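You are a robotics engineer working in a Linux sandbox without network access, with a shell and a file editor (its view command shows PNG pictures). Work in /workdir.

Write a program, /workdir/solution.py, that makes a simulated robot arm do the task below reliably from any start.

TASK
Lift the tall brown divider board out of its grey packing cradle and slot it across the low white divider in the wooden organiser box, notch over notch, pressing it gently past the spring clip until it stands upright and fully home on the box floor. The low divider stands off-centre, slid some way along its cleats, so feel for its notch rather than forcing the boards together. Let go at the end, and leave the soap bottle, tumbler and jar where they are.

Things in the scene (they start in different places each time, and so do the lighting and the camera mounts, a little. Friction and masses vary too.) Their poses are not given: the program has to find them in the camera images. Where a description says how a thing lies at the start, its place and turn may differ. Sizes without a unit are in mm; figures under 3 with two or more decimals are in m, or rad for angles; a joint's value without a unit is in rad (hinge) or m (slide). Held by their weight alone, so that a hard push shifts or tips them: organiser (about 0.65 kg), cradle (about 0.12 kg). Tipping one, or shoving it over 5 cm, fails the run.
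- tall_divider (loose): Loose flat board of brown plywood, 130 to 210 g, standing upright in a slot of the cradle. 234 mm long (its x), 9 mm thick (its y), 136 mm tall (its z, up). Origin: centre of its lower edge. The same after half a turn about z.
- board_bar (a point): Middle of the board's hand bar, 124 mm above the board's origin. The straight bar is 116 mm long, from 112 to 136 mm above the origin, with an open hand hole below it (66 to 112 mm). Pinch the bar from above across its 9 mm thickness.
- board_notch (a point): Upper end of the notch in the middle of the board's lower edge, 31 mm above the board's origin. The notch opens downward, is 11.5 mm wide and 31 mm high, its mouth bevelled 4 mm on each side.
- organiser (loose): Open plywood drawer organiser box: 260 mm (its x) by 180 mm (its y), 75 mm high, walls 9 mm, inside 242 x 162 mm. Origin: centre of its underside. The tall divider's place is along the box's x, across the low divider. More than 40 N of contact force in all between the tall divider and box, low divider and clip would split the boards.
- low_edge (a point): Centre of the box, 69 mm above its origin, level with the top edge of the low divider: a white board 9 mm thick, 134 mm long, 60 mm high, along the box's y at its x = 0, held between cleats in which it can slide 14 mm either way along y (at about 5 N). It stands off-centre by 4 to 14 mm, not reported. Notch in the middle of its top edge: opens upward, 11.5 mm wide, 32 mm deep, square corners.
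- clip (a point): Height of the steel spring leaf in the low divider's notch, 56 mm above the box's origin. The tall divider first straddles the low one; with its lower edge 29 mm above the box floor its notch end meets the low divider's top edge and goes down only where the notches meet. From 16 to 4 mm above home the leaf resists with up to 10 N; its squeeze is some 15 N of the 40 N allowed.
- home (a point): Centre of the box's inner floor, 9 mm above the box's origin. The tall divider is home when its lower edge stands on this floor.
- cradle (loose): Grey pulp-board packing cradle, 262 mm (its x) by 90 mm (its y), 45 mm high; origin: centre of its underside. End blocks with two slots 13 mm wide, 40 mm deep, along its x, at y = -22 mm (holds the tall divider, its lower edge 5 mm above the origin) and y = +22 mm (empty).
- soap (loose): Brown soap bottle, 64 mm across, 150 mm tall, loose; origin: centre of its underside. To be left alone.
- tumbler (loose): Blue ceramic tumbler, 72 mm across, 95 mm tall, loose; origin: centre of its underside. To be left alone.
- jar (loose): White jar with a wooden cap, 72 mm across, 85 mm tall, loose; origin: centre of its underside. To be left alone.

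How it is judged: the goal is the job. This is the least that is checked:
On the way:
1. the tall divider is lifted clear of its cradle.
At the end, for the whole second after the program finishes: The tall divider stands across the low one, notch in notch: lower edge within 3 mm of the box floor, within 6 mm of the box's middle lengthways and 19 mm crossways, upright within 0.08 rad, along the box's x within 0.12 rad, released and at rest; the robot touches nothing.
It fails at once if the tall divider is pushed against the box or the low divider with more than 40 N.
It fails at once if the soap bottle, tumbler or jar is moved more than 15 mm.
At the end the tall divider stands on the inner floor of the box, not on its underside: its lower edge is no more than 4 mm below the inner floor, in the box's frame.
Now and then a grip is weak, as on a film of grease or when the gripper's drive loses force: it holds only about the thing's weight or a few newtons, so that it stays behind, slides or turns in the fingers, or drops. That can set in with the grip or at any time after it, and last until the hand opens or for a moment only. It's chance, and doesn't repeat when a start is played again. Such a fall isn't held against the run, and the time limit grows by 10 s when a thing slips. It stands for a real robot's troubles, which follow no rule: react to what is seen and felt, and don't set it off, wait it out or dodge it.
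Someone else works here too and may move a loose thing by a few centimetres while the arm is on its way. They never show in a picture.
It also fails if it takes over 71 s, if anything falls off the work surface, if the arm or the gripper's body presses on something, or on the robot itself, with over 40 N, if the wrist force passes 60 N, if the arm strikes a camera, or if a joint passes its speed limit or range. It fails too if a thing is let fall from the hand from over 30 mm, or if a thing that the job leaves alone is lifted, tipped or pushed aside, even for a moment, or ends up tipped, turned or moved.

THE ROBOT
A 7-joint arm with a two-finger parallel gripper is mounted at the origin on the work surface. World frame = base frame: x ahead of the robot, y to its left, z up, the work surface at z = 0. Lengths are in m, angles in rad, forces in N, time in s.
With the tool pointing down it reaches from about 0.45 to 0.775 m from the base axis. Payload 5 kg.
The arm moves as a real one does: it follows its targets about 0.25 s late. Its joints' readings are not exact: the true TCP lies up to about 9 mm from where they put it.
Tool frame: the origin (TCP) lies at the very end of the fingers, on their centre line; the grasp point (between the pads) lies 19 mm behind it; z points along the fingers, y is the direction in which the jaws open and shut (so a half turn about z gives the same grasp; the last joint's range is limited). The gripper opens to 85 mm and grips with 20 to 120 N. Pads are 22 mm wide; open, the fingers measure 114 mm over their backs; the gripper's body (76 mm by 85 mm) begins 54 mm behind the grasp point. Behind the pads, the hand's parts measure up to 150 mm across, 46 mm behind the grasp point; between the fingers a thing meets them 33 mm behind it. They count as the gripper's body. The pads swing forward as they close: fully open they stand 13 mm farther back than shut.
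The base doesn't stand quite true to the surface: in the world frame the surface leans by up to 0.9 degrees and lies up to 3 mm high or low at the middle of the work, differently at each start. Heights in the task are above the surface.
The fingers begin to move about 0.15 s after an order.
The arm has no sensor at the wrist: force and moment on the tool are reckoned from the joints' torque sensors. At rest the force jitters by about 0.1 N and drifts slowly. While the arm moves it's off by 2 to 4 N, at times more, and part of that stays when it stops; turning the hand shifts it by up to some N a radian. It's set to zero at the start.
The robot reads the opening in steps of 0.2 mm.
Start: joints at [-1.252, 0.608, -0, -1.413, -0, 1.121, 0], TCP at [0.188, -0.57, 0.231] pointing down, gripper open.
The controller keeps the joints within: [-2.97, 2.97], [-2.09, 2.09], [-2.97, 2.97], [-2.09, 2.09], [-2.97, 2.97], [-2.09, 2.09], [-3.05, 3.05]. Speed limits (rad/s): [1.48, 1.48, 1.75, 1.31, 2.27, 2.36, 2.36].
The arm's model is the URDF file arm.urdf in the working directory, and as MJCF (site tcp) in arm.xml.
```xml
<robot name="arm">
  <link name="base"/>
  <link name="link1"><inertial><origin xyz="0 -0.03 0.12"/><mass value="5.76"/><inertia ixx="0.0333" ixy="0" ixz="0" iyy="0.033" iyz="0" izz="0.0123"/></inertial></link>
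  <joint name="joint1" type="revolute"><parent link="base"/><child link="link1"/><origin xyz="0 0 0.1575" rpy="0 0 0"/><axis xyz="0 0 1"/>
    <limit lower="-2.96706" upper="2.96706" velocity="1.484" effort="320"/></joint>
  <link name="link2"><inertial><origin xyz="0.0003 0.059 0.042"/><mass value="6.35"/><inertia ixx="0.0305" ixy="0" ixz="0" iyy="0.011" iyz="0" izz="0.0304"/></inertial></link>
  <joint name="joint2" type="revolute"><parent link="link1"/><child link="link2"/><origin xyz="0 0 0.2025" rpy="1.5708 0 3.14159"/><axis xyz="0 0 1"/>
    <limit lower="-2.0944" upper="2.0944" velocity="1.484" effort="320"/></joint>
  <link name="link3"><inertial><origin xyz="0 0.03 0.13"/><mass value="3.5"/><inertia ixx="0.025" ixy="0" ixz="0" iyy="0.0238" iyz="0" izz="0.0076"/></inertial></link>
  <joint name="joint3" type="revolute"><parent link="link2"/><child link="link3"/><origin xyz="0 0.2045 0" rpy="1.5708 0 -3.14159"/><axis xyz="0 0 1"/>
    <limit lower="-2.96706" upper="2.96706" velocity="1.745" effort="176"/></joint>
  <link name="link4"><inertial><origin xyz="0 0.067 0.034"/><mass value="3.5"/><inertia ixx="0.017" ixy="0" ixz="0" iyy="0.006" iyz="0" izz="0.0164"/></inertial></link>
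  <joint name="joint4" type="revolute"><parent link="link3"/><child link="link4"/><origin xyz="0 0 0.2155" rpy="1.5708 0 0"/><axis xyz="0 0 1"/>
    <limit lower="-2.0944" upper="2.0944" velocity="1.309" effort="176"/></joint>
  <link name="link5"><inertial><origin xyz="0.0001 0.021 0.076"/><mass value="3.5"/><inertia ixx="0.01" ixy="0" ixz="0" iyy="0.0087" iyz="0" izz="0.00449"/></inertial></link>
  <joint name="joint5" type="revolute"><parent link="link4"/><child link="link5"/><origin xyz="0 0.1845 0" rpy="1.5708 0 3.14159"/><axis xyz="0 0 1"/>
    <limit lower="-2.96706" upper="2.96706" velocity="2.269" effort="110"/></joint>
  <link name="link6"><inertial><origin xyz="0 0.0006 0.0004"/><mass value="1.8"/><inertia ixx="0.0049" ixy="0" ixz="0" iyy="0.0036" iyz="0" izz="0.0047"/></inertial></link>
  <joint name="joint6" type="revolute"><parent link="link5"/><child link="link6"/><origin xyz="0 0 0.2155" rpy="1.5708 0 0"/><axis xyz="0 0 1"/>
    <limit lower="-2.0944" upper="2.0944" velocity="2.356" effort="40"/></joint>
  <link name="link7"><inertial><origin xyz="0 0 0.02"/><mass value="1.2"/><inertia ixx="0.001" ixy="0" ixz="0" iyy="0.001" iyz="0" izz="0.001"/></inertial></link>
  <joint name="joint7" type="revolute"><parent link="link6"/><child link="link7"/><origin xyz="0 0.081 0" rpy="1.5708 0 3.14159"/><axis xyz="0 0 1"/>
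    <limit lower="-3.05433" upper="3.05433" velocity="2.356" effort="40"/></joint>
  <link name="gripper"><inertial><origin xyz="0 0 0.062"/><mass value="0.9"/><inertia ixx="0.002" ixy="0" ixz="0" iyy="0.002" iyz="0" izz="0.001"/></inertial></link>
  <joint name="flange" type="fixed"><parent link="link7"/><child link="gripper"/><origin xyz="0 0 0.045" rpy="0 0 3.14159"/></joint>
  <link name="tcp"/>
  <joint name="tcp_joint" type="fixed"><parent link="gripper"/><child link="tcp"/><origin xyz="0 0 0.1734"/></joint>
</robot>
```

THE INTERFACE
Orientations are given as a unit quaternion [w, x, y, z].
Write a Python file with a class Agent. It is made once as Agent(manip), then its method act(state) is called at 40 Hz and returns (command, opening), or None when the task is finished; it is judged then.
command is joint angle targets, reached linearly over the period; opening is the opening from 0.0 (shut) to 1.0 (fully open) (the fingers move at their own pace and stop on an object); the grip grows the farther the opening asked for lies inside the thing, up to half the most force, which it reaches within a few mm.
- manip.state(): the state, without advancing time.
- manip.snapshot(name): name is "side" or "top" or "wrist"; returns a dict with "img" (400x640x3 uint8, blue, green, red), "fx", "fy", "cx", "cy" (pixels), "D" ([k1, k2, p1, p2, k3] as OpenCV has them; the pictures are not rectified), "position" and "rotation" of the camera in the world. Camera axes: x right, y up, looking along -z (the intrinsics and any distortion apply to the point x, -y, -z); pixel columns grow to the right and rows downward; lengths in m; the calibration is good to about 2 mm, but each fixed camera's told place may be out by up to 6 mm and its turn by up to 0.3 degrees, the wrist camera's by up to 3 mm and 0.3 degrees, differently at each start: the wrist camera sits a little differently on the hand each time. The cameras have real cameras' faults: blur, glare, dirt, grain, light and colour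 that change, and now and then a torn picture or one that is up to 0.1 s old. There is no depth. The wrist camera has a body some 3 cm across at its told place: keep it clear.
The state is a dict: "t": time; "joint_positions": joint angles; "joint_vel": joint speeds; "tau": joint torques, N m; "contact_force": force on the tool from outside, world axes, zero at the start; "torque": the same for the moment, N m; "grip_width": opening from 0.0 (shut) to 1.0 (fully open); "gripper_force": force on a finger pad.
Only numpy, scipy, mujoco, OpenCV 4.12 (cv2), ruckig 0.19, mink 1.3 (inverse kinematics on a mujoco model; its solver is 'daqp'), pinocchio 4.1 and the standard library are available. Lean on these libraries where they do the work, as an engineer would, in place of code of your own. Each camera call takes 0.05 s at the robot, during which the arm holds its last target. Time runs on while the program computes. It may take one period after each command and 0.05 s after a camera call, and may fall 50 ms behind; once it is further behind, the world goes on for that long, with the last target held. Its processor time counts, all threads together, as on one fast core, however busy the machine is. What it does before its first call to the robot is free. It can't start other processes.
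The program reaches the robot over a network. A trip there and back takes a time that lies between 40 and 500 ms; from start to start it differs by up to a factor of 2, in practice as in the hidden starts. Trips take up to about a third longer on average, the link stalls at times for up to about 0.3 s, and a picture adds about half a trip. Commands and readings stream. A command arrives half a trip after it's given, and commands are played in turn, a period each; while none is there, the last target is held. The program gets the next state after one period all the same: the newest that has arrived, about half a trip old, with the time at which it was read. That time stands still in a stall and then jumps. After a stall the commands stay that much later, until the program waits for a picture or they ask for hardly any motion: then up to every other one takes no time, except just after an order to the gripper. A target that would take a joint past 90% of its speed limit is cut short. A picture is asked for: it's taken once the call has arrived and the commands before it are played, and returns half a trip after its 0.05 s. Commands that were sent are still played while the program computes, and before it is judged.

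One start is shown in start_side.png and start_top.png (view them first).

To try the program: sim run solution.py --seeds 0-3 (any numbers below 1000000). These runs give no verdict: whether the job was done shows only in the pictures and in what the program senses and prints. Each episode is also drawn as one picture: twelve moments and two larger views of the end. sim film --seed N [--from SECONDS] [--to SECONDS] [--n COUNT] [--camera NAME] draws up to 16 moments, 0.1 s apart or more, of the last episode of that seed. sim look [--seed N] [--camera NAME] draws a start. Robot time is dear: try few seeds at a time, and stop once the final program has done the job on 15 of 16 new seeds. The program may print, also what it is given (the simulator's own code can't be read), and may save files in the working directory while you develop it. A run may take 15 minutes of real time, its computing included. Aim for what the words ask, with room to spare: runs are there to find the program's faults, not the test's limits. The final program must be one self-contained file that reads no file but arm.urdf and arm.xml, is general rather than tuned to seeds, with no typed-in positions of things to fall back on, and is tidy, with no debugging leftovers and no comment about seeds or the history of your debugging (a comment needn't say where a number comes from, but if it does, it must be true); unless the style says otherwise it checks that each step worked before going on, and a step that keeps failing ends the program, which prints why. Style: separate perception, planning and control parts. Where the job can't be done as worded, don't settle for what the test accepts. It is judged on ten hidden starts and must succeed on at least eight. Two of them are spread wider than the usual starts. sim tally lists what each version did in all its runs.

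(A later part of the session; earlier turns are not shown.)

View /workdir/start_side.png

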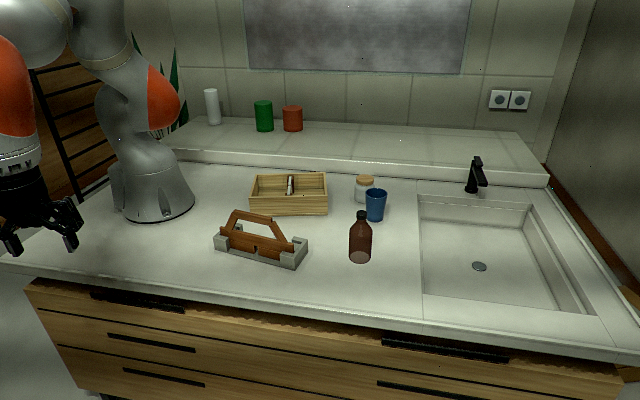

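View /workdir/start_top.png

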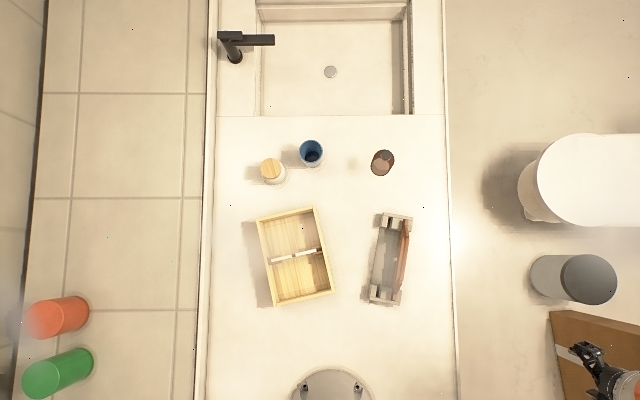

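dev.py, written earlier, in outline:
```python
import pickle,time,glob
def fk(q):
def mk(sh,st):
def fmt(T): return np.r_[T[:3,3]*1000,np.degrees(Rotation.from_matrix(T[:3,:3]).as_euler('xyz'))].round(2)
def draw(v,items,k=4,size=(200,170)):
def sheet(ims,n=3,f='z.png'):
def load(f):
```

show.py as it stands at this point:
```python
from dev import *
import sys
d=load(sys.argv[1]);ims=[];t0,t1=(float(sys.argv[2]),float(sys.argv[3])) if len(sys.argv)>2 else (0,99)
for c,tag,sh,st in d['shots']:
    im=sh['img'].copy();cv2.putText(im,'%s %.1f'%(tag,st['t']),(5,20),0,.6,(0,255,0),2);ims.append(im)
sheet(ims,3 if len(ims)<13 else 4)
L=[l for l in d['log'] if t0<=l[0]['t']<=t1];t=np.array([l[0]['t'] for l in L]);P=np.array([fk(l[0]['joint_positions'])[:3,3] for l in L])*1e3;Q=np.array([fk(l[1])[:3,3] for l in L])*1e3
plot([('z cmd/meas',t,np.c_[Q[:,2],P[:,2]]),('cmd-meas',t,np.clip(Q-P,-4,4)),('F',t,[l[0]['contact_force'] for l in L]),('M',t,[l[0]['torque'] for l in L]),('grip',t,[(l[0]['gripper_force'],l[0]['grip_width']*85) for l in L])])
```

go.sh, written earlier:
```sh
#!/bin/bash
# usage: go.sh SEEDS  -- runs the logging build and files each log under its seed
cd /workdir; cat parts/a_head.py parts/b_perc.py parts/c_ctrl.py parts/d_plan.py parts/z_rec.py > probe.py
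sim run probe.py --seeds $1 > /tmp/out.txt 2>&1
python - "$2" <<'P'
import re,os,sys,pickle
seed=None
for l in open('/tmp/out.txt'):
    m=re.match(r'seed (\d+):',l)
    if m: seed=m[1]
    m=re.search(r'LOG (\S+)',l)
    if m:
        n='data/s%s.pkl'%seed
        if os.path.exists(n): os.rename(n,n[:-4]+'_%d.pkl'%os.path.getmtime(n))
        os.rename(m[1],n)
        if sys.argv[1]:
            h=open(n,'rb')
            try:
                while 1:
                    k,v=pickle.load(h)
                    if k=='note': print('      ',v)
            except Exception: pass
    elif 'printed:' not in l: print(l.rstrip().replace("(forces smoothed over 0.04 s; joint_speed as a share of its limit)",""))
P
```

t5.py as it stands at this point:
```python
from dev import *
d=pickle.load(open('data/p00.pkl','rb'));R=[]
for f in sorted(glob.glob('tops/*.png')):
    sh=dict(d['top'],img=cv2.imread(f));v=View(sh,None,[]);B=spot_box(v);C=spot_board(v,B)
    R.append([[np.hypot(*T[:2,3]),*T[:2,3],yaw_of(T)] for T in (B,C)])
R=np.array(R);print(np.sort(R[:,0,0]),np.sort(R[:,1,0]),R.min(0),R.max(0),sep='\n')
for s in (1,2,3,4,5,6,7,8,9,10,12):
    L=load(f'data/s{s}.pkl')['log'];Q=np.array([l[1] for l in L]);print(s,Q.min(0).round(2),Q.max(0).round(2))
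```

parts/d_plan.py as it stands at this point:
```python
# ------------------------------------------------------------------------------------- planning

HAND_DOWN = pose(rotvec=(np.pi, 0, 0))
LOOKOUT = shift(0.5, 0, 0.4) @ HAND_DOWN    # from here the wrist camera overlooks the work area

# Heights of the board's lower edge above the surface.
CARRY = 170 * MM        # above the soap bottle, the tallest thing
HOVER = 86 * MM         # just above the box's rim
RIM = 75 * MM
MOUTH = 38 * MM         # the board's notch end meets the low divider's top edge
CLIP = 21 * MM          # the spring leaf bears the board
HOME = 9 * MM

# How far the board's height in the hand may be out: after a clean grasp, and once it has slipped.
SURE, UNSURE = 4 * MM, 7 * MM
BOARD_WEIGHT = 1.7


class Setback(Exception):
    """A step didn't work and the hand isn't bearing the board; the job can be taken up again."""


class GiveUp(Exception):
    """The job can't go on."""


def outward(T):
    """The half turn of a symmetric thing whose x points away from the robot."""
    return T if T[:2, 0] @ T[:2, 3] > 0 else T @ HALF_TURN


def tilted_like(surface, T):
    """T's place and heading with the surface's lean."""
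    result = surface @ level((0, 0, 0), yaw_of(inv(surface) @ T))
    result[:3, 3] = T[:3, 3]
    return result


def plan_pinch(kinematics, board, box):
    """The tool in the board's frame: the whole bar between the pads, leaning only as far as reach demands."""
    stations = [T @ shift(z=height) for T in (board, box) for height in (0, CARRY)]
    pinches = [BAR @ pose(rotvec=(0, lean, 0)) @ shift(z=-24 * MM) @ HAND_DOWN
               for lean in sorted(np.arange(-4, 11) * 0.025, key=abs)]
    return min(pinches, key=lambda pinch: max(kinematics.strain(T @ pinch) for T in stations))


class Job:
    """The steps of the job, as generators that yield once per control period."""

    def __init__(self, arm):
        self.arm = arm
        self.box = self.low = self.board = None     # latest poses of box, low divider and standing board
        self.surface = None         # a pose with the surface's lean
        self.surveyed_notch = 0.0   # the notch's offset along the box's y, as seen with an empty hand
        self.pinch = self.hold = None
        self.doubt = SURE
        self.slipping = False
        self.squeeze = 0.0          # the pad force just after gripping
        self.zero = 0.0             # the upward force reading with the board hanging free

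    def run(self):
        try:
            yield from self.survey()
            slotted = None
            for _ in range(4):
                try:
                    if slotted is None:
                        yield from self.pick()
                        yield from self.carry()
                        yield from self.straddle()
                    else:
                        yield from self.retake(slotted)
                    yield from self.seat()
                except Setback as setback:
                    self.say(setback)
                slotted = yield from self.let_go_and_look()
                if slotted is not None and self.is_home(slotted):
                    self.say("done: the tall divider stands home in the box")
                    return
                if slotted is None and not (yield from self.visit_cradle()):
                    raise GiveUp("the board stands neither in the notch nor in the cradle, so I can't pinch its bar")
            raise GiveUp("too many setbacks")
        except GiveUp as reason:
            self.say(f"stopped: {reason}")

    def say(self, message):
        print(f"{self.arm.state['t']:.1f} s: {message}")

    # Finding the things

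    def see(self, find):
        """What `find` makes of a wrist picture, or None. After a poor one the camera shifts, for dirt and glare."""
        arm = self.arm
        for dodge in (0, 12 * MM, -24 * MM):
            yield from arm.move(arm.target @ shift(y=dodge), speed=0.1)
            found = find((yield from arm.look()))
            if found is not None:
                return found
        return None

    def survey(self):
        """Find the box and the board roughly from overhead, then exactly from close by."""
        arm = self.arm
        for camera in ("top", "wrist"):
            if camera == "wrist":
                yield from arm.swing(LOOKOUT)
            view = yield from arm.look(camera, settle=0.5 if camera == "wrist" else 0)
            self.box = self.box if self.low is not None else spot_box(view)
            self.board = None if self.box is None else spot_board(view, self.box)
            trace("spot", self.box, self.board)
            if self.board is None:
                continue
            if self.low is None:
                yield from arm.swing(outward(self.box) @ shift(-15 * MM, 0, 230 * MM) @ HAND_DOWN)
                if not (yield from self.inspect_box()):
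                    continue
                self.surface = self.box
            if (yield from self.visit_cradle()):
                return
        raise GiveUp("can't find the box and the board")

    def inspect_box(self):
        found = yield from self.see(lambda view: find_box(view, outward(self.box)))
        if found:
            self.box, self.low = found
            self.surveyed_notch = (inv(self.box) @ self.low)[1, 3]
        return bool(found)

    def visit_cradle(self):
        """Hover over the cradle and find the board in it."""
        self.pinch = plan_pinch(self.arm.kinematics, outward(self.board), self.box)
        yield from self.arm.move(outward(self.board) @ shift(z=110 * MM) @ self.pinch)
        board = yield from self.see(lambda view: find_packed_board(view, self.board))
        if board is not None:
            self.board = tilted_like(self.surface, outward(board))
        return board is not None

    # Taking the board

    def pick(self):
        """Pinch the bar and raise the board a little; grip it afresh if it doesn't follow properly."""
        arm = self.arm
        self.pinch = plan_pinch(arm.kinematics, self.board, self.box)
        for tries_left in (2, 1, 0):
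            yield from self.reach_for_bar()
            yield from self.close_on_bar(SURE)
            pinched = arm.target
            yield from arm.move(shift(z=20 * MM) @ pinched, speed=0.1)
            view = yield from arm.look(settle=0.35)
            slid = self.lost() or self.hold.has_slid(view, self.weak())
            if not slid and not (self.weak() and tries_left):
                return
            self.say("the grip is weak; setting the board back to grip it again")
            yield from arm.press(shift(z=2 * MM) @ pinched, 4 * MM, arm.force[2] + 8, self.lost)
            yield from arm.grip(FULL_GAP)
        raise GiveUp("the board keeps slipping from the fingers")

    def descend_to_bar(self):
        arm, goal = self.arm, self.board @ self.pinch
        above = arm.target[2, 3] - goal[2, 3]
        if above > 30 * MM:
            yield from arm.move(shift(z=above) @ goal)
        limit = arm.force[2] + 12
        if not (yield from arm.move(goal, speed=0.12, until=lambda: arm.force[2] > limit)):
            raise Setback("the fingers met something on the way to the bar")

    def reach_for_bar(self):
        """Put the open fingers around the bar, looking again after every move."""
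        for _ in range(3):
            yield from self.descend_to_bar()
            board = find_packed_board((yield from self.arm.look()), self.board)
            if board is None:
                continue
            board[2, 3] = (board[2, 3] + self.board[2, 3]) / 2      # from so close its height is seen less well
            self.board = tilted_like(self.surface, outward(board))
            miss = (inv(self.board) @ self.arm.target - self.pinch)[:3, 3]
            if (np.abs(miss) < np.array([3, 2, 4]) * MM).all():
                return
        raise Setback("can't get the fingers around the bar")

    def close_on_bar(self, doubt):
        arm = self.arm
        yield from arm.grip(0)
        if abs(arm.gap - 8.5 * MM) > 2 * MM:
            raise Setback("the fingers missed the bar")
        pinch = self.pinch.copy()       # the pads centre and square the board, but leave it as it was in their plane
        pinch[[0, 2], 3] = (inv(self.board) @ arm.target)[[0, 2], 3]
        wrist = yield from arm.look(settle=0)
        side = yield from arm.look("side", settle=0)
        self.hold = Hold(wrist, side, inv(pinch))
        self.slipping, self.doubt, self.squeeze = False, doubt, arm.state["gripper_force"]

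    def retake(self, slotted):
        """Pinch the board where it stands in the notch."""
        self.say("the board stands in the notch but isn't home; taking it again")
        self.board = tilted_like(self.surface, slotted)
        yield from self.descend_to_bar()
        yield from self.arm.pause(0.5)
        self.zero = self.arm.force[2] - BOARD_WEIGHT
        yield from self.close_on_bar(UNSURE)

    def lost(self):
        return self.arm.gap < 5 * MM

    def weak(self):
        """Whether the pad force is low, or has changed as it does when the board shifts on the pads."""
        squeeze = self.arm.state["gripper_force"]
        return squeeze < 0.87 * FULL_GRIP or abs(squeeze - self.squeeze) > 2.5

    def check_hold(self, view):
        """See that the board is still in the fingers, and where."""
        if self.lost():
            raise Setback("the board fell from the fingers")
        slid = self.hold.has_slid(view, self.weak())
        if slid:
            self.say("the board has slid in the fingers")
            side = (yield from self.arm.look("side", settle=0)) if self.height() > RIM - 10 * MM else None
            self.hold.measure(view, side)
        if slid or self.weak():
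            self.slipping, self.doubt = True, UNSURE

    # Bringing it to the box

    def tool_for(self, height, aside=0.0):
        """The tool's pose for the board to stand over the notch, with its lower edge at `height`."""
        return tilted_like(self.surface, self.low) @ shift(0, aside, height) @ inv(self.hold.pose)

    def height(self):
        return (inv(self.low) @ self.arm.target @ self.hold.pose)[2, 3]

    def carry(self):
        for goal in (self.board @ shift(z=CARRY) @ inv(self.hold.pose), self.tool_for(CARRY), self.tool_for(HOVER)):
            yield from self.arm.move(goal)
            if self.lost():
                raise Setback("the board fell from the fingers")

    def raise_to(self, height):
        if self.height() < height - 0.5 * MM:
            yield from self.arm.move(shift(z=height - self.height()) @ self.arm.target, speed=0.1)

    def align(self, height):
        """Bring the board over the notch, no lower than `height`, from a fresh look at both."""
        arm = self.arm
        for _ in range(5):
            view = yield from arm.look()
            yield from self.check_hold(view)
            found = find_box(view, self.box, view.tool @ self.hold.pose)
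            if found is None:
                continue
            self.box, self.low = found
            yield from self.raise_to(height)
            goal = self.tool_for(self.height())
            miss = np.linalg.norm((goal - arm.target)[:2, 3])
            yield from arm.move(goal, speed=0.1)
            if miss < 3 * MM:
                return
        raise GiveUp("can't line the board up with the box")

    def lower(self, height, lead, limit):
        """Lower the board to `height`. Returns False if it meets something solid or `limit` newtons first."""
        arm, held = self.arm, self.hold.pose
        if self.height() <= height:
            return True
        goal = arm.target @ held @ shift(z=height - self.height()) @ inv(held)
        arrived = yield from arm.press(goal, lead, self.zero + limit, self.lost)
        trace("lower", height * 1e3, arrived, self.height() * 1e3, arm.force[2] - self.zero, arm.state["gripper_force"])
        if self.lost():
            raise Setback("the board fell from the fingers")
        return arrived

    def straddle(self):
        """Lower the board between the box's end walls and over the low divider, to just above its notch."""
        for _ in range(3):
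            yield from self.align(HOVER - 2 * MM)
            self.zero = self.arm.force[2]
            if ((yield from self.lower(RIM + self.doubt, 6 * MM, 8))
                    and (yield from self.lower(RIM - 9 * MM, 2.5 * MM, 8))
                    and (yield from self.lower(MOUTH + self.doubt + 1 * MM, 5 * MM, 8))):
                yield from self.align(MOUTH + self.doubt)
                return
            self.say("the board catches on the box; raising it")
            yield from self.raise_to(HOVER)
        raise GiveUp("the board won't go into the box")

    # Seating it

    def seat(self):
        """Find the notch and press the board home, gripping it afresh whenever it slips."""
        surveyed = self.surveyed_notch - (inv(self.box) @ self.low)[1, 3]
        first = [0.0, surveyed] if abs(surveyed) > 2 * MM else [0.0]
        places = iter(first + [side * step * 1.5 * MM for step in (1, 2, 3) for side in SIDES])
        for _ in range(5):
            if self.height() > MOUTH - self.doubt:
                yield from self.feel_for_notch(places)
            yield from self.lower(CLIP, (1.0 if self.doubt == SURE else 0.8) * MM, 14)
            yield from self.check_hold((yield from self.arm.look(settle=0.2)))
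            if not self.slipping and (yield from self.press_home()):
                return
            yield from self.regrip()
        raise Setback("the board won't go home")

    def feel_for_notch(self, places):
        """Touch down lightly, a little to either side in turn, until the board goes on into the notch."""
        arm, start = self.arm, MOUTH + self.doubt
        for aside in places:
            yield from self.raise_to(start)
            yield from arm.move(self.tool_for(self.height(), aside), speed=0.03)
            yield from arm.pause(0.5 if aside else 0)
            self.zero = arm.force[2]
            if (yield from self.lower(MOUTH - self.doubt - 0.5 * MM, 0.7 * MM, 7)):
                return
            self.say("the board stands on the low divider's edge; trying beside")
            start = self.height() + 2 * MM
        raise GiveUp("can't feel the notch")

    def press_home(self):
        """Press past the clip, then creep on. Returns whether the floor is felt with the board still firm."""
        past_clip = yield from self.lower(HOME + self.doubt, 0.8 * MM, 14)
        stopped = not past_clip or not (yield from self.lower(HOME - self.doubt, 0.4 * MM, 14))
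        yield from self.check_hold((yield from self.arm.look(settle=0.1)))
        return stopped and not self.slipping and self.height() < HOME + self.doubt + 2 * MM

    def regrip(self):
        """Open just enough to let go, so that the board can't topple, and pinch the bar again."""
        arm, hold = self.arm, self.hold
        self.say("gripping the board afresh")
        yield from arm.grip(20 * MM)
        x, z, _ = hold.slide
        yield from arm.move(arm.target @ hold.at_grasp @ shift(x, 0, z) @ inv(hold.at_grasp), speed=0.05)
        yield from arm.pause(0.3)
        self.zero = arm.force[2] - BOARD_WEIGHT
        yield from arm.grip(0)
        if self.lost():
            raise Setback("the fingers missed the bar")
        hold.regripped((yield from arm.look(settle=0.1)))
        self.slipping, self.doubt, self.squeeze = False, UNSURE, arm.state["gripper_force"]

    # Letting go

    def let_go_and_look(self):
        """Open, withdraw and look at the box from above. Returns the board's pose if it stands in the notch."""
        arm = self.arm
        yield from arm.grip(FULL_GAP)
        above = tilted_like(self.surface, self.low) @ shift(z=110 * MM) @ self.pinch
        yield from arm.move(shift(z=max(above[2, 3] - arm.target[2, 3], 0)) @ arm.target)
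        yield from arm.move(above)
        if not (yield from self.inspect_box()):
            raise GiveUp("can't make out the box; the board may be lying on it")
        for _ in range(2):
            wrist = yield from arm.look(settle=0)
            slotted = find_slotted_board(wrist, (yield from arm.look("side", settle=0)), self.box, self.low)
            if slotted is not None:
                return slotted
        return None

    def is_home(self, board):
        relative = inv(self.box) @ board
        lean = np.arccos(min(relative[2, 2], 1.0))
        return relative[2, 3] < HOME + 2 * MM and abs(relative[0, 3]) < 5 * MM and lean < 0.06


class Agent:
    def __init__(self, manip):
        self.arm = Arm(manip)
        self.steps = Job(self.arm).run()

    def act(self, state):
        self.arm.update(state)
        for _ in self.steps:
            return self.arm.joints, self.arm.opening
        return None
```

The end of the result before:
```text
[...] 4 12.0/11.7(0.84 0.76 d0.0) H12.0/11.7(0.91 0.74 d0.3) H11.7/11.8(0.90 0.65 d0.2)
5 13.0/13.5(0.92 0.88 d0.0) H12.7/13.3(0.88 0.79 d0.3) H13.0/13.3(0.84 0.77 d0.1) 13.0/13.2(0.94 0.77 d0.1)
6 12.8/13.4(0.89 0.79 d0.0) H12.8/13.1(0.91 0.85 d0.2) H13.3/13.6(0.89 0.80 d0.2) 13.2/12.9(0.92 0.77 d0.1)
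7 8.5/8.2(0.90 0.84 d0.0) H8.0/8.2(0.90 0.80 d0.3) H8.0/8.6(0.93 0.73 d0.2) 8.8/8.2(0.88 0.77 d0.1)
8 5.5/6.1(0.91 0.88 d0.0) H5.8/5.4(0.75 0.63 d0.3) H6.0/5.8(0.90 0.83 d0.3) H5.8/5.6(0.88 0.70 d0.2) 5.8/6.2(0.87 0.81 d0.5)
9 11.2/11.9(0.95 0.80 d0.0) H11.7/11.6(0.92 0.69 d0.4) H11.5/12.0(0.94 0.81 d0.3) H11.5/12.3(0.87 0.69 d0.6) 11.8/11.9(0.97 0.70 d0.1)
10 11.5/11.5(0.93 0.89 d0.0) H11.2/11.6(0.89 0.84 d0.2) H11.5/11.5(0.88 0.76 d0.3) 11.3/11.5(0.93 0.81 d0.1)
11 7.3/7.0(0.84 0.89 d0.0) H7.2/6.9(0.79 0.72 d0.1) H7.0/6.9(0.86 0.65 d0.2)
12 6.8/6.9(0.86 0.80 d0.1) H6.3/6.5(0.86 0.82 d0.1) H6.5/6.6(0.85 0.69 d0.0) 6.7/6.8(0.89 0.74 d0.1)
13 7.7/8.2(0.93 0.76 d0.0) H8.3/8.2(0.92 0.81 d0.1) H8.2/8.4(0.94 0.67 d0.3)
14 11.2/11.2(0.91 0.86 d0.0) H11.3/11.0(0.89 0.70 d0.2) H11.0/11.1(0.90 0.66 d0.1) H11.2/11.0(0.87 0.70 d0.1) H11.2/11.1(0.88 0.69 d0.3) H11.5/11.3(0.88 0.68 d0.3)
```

```bash
cd /workdir; F='grep -v -e red -e held -e slide -e drawn'; ./go.sh 11 v | $F; INJ=peck ./go.sh 13 v | $F; INJ=lean ./go.sh 14 v | $F
```

```text
seed 11: ran (42.81 s, 1.68 s of it while the program computed)
  peaks : {'wrist_N': 15.25, 'joint_speed': 0.74}
       0.1 spot [440.0 90.0 0.0 0.0 0.0 -20.0] None
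       2.8 spot [430.0 70.0 0.0 0.0 0.0 -25.0] [400.0 -250.0 5.0 0.0 0.0 -25.0]
       4.9 box [429.6 71.2 -8.3 -0.4 0.1 -24.9] 0.84 [0.0 7.0 0.0 -0.0 0.0 -0.0] [0.1 7.1 0.1 0.0 -0.0 0.0] 0.89
       7.4 packed [384.8 -265.4 -0.7 -0.4 0.2 -19.6] 0.71 [385.1 -266.0 -0.8 -0.6 0.1 -19.4] 0.70
       10.2 packed [383.5 -265.3 2.0 -0.4 0.9 -19.6] 0.78 [383.7 -265.6 1.3 -0.5 0.8 -19.5] 0.91
       17.0 box [429.8 70.8 -7.6 -0.5 0.3 -24.8] 0.77 [0.0 7.3 -0.0 -0.0 0.0 -0.0] [-0.4 7.0 0.0 -0.0 -0.0 -0.0] 0.73
       17.6 lower 79.00 True 79.00 -0.52 58.29
       19.8 lower 66.00 True 66.00 -0.21 58.29
       21.4 lower 43.00 True 43.00 0.91 58.29
       22.1 box [430.1 71.1 -6.9 -0.2 0.3 -24.9] 0.85 [0.0 6.7 0.0 0.0 0.0 0.0] [-0.2 6.8 0.1 -0.0 -0.0 -0.0] 0.67
       26.6 lower 33.50 True 33.50 -0.19 58.29
       30.8 lower 21.00 True 21.00 4.91 58.92
       34.7 lower 13.00 True 13.00 4.78 59.02
       37.9 lower 5.00 False 10.01 8.50 59.63
       40.9 box [429.7 71.3 -7.9 -0.5 0.2 -24.9] 0.87 [0.0 6.7 -0.0 -0.0 0.0 -0.0] [-0.5 6.8 0.0 0.0 -0.0 -0.0] 0.79
       41.4 slotted [0.3 5.4 8.9 -0.4 0.1 0.1] 0.82 0.68 0.68
    41.4 s: done: the tall divider stands home in the box
1 run
seed 13: ran (47.19 s, 1.55 s of it while the program computed)
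  peaks : {'wrist_N': 14.03, 'joint_speed': 0.72}; upsets: ['organiser was moved 32 mm at 1.7 s']
       0.1 spot [495.0 -155.0 0.0 0.0 0.0 -10.0] [540.0 210.0 5.0 0.0 0.0 -25.0]
       2.6 box [463.4 -184.3 -0.7 0.1 0.8 -12.9] 0.93 [-0.0 7.7 -0.0 0.0 0.0 -0.0] [-0.3 8.2 0.0 -0.0 0.0 -0.0] 0.76
       5.3 packed [529.0 199.7 7.8 -0.5 0.9 -26.1] 0.67 [529.2 199.3 6.0 -0.5 0.8 -26.2] 0.64
       8.0 packed [527.2 200.4 8.3 -0.4 1.8 -26.1] 0.69 [526.9 201.3 5.8 -0.2 1.9 -26.3] 0.84
       15.0 box [463.2 -184.7 -0.8 -0.4 0.7 -12.9] 0.92 [-0.0 8.3 0.0 -0.0 0.0 0.0] [-0.3 8.3 0.0 -0.0 -0.0 -0.0] 0.81
       15.7 lower 79.00 True 79.00 -0.13 58.35
       17.8 lower 66.00 True 66.00 0.90 58.35
       19.6 lower 43.00 True 43.00 1.62 58.50
       20.3 box [463.5 -184.6 -0.2 -0.2 1.2 -13.0] 0.93 [0.0 8.2 -0.0 0.0 0.0 0.0] [-0.2 8.2 0.1 0.0 -0.0 0.0] 0.69
       23.3 lower 33.50 False 37.99 6.93 59.56
       25.4 lower 33.50 False 38.19 5.26 59.22
       29.8 lower 33.50 True 33.50 1.48 58.42
       34.0 lower 21.00 True 21.00 6.24 58.98
       38.1 lower 13.00 True 13.00 7.87 59.51
       42.2 lower 5.00 False 9.55 10.22 59.76
       45.2 box [464.7 -184.8 -0.7 -0.1 1.0 -12.8] 0.94 [-0.0 8.2 -0.0 0.0 0.0 0.0] [-0.2 8.1 0.0 -0.0 -0.0 -0.0] 0.77
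       45.7 slotted [0.6 6.9 9.6 -0.2 0.1 -0.2] 0.78 0.83 0.68
    23.3 s: the board stands on the low divider's edge; trying beside
    25.4 s: the board stands on the low divider's edge; trying beside
    45.7 s: done: the tall divider stands home in the box
1 run
seed 14: ran (46.28 s, 1.79 s of it while the program computed)
  peaks : {'wrist_N': 9.86, 'joint_speed': 0.79}
       0.1 spot [460.0 -95.0 0.0 0.0 0.0 20.0] [630.0 200.0 5.0 0.0 0.0 10.0]
       2.6 box [460.6 -101.0 -2.8 0.1 -0.1 18.0] 0.91 [-0.0 11.3 0.0 -0.0 0.0 0.0] [-0.3 11.2 0.0 0.0 0.0 -0.0] 0.86
       5.2 packed [639.5 188.5 3.6 -0.6 -0.2 10.6] 0.68 [641.0 187.8 5.1 -1.1 -0.3 10.7] 0.79
       7.8 packed [639.7 188.2 2.9 -0.3 -0.0 10.6] 0.77 [639.9 188.1 1.6 -0.4 -0.1 10.6] 0.92
       13.3 packed [639.7 188.3 2.6 -0.5 -0.0 10.6] 0.73 [638.9 188.3 0.6 -0.5 0.0 10.4] 0.88
       19.9 box [460.9 -101.1 -2.2 0.2 -0.1 18.0] 0.87 [0.0 11.5 0.0 -0.0 0.0 0.0] [-0.3 11.1 0.1 -0.0 -0.0 -0.0] 0.66
       20.6 lower 79.00 True 79.00 0.24 58.33
       22.6 lower 66.00 True 66.00 0.48 58.33
       24.1 lower 43.00 True 43.00 0.51 58.33
       24.7 box [460.7 -101.6 -1.9 0.0 0.1 18.1] 0.87 [0.0 11.0 0.0 0.0 0.0 -0.0] [-0.3 11.0 0.0 -0.0 0.0 -0.0] 0.75
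       29.2 lower 33.50 True 33.50 0.16 58.33
       33.2 lower 21.00 True 21.00 1.28 58.64
       37.2 lower 13.00 True 13.00 5.19 59.33
       41.5 lower 5.00 False 9.08 7.12 59.50
       44.4 box [460.3 -100.7 -2.0 -0.2 0.2 18.0] 0.92 [0.0 11.5 0.0 0.0 0.0 0.0] [-0.1 11.3 -0.0 -0.0 0.0 0.0] 0.75
       44.9 slotted [-0.0 9.0 8.3 -0.8 -0.0 0.4] 0.83 0.79 0.72
    10.1 s: the grip is weak; setting the board back to grip it again
    44.9 s: done: the tall divider stands home in the box
1 run
```

```bash
cd /workdir; cat > t11.py <<'E'
from dev import *
import sys
for s in sys.argv[1:]:
    d=load(f'data/s{s}.pkl');L=d['log'];t=np.array([l[0]['t'] for l in L]);g=np.array([l[0]['gripper_force'] for l in L]);F=np.array([l[0]['contact_force'] for l in L])
    ch=[(round(t[i],1),round(g[i],1)) for i in range(1,len(t)) if abs(g[i]-g[i-1])>1];print(s,str(ch).replace('np.float64',''))
    print('   Fz max %.1f at %.1f'%(F[:,2].max(),t[F[:,2].argmax()]),[n for n in d['note'] if 'slide' in n][:2])
E
python t11.py 14 11 13
cat > inj/drop.py <<'E'
# lets the board fall at a chosen point of the carry, to exercise the recovery
def carry(self):
    goals=(self.board @ shift(z=CARRY) @ inv(self.hold.pose), self.tool_for(CARRY), self.tool_for(HOVER))
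    for i,goal in enumerate(goals):
        for k,_ in enumerate(self.arm.move(goal)):
            if not _done and (i,k)==WHEN: _done.append(1); self.arm.opening=.2; _re[0]=self.arm.state['t']+.5
            if _re[0] and self.arm.state['t']>_re[0]: self.arm.opening=0; _re[0]=0
            yield
        if i==2 and _re[0]: yield from self.arm.pause(.5); self.arm.opening=0; _re[0]=0; yield from self.arm.pause(.6)
        if self.lost(): raise Setback("the board fell from the fingers")
_done=[];_re=[0]
Job.carry=carry
E
for w in "a (0,22)" "b (1,25)" "c (2,28)"; do set -- $w; (cat inj/drop.py; echo "WHEN=$2") > inj/drop$1.py; done
F='grep -v -e red -e held -e slide -e lower'; INJ=dropa ./go.sh 15 v | $F; INJ=dropb ./go.sh 16 v | $F; INJ=dropc ./go.sh 17 v | $F
```

```text
14 [((8.8), (22.4)), ((8.8), (58.8)), ((9.2), (39.1)), ((11.8), (0.0)), ((14.3), (58.3)), ((41.9), (20.4)), ((42.0), (0.0))]
   Fz max 9.9 at 41.6 ['10.1 slide [-0.25 -1.    0.  ] 5.62 5.62', '15.6 slide [ 0.  -0.5  0. ] 5.44 5.44']
11 [((11.2), (26.9)), ((11.3), (59.1)), ((38.4), (17.1)), ((38.4), (0.0))]
   Fz max 17.3 at 11.2 ['12.7 slide [ 0.  -0.5  0. ] 5.53 5.53', '17.0 slide [-0.5  2.5  0. ] 5.29 5.16']
13 [((9.0), (58.4)), ((42.7), (20.5)), ((42.7), (0.0))]
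   Fz max 11.2 at 23.5 ['10.5 slide [ 0.  -0.5  0. ] 5.02 5.02', '15.0 slide [0. 0. 0.] 4.60 4.60']
seed 15: ran (53.88 s, 2.41 s of it while the program computed)
  peaks : {'wrist_N': 13.89, 'joint_speed': 0.74}
       0.1 spot [435.0 70.0 0.0 0.0 0.0 -25.0] [455.0 -270.0 5.0 0.0 0.0 -10.0]
       3.0 box [435.5 61.6 -3.2 0.5 0.7 -24.1] 0.81 [-0.0 13.0 0.0 -0.0 0.0 0.0] [-0.1 13.2 -0.0 -0.0 0.0 -0.0] 0.86
       5.6 packed [453.6 -274.2 -0.2 0.4 0.6 -8.6] 0.75 [454.7 -274.9 0.9 0.2 0.5 -8.6] 0.91
       8.2 packed [453.6 -274.5 0.3 0.9 1.1 -8.5] 0.77 [454.2 -274.9 -1.1 0.7 1.1 -8.5] 0.89
       16.0 box [435.8 61.4 -3.1 0.6 0.7 -24.1] 0.84 [-0.0 12.8 -0.0 0.0 0.0 -0.0] [-0.9 13.1 0.1 -0.0 0.0 -0.0] 0.81
       16.4 slotted [-1.5 15.7 12.1 1.3 -0.0 1.6] 0.16 0.74 0.33
       16.8 slotted [-1.6 15.6 12.1 1.3 -0.0 1.6] 0.15 0.73 0.31
       19.3 packed [454.0 -272.0 -0.2 0.8 0.7 -8.5] 0.81 [454.2 -271.6 -1.2 1.0 0.7 -8.3] 0.93
       21.8 packed [453.9 -272.7 0.4 0.6 0.6 -8.6] 0.71 [453.6 -271.8 -1.1 1.0 0.7 -8.3] 0.92
       28.4 box [435.5 61.3 -2.6 0.4 0.9 -24.0] 0.89 [0.0 12.7 0.0 -0.0 0.0 -0.0] [-0.1 13.0 -0.1 0.0 0.0 0.0] 0.79
       33.1 box [435.9 61.0 -2.6 0.6 1.0 -24.1] 0.93 [0.0 13.0 0.0 0.0 0.0 -0.0] [-0.3 13.6 -0.0 0.0 -0.0 0.0] 0.70
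       52.0 box [435.8 62.1 -3.2 0.7 0.6 -24.1] 0.81 [0.0 12.7 0.0 -0.0 0.0 0.0] [-0.4 13.0 -0.0 0.0 0.0 -0.0] 0.79
       52.4 slotted [-0.2 11.3 8.6 -0.6 -0.0 0.1] 0.77 0.71 0.65
    13.5 s: the board fell from the fingers
    52.4 s: done: the tall divider stands home in the box
seed 15 drawn, picture: /workdir/pics/film_25_15.png
1 run
seed 16: ran (23.76 s, 2.27 s of it while the program computed)
  peaks : {'wrist_N': 3.28, 'joint_speed': 0.73}; upsets: ['organiser was moved 20 mm at 1.8 s']
       0.1 spot [415.0 -65.0 0.0 0.0 0.0 -10.0] [550.0 175.0 5.0 0.0 0.0 20.0]
       2.7 box [430.8 -71.7 2.1 -0.3 0.7 -8.5] 0.86 [-0.0 11.2 0.0 0.0 0.0 0.0] [-0.1 10.8 0.0 -0.0 -0.0 -0.0] 0.78
       5.1 packed [555.2 171.4 6.0 -0.4 0.8 17.7] 0.72 [556.1 170.8 5.0 -0.8 0.7 17.8] 0.93
       7.7 packed [555.2 171.8 6.2 -0.3 1.0 17.6] 0.64 [555.7 171.6 5.9 -0.4 0.9 17.7] 0.90
       16.2 box [430.3 -72.3 2.3 -0.5 0.8 -8.5] 0.75 [0.0 11.0 0.0 -0.0 0.0 -0.0] [-0.5 11.1 0.1 0.0 -0.0 0.0] 0.77
       16.6 slotted [-1.2 3.3 1.1 15.6 0.2 -0.5] 0.18 0.80 0.39
       17.1 slotted [-1.1 3.3 3.0 15.7 0.2 -0.6] 0.18 0.81 0.39
       19.4 packed [553.3 171.7 9.6 0.1 1.0 17.5] 0.48 [553.3 173.1 10.5 0.9 1.0 17.1] 0.23
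       20.7 packed [554.1 173.0 4.6 1.8 0.6 17.4] 0.50 [554.3 174.7 4.5 2.9 0.6 16.8] 0.30
       22.1 packed [541.1 214.2 4.3 -0.3 -0.9 -162.7] 0.47 [542.4 211.7 3.9 0.9 -0.9 -162.4] 0.23
    13.7 s: the board fell from the fingers
    22.1 s: stopped: the board stands neither in the notch nor in the cradle, so I can't pinch its bar
seed 16 drawn, picture: /workdir/pics/film_26_16.png
1 run
seed 17: ran (42.1 s, 1.98 s of it while the program computed)
  peaks : {'wrist_N': 6.75, 'joint_speed': 0.74}
       0.1 spot [560.0 190.0 0.0 0.0 0.0 -5.0] [575.0 -165.0 5.0 0.0 0.0 5.0]
       3.1 box [562.6 179.0 2.0 0.4 0.1 -7.5] 0.86 [0.0 13.2 0.0 -0.0 0.0 0.0] [-0.1 14.1 0.0 -0.0 0.0 -0.0] 0.85
       5.7 packed [577.5 -175.5 4.7 0.0 -0.8 5.0] 0.59 [577.1 -175.1 4.2 0.6 -0.7 5.1] 0.55
       8.2 packed [577.6 -175.4 4.5 0.4 -0.7 5.0] 0.66 [576.5 -174.7 2.4 0.8 -0.4 4.8] 0.86
       17.9 box [563.4 179.0 2.0 0.3 -0.0 -7.5] 0.87 [-0.0 12.5 -0.0 0.0 0.0 0.0] [-0.4 13.3 0.0 -0.0 -0.0 -0.0] 0.69
       18.3 slotted [-5.4 8.9 15.0 -5.8 -0.2 -0.1] 0.63 0.78 0.80
       25.6 box [563.2 178.2 2.1 0.8 0.0 -7.7] 0.88 [-0.0 12.7 0.0 0.0 0.0 0.0] [-0.2 12.6 -0.0 -0.0 0.0 -0.0] 0.78
       26.0 slotted [-1.2 11.0 13.9 -1.2 0.2 -0.2] 0.70 0.77 0.76
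       33.0 box [563.2 178.6 2.0 0.8 0.0 -7.6] 0.87 [0.0 12.5 -0.0 -0.0 0.0 0.0] [0.1 13.0 -0.0 -0.0 0.0 -0.0] 0.82
       33.4 slotted [-0.9 10.8 14.1 -1.4 0.2 -0.3] 0.75 0.77 0.80
       40.3 box [563.2 178.6 2.2 0.5 -0.1 -7.6] 0.87 [0.0 12.8 -0.0 -0.0 0.0 0.0] [0.2 12.7 -0.1 -0.0 0.1 -0.0] 0.82
       40.7 slotted [-0.9 11.9 13.8 -0.6 0.2 -0.3] 0.63 0.76 0.75
    15.4 s: the board fell from the fingers
    18.3 s: the board stands in the notch but isn't home; taking it again
    26.0 s: the board stands in the notch but isn't home; taking it again
    33.4 s: the board stands in the notch but isn't home; taking it again
    40.7 s: stopped: too many setbacks
seed 17 drawn, picture: /workdir/pics/film_27_17.png
1 run
```

View /workdir/pics/film_26_16.png

```bash
cd /workdir; python show.py data/s17.pkl 12 41; python -c "
from dev import *
print(*[n for n in load('data/s17.pkl')['note'] if 17<float(n.split()[0])<27],sep='\n')"
```

View /workdir/z2.png

View /workdir/pics/film_27_17.png

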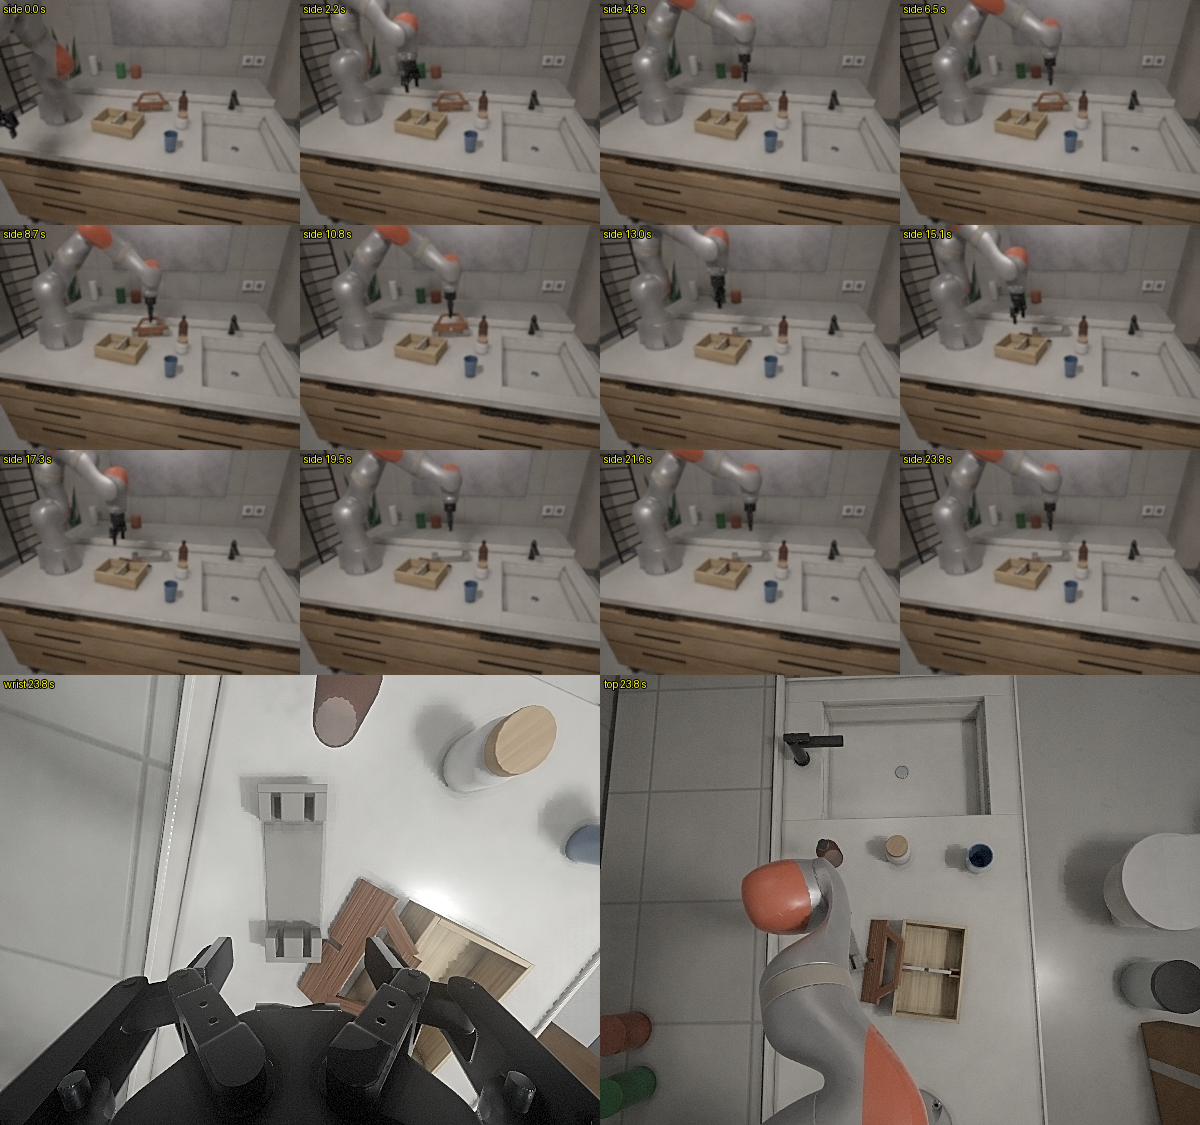

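```text
17.9 box [563.4 179.0 2.0 0.3 -0.0 -7.5] 0.87 [-0.0 12.5 -0.0 0.0 0.0 0.0] [-0.4 13.3 0.0 -0.0 -0.0 -0.0] 0.69
18.3 slotted [-5.4 8.9 15.0 -5.8 -0.2 -0.1] 0.63 0.78 0.80
18.3 red 14.12
21.4 held [0.0 1.8 -100.0 0.1 0.0 -0.2] 0.71
21.7 slide [0.  0.5 0. ] 4.73 4.73
21.7 held [0.0 2.0 -100.0 0.1 0.0 -0.3] 0.71
22.6 lower 2.00 False 14.74 7.77 65.86
22.8 slide [0. 0. 0.] 4.75 4.75
22.8 held [0.0 2.1 -100.0 0.1 0.0 -0.3] 0.69
25.6 box [563.2 178.2 2.1 0.8 0.0 -7.7] 0.88 [-0.0 12.7 0.0 0.0 0.0 0.0] [-0.2 12.6 -0.0 -0.0 0.0 -0.0] 0.78
26.0 slotted [-1.2 11.0 13.9 -1.2 0.2 -0.2] 0.70 0.77 0.76
26.0 red 15.91
```

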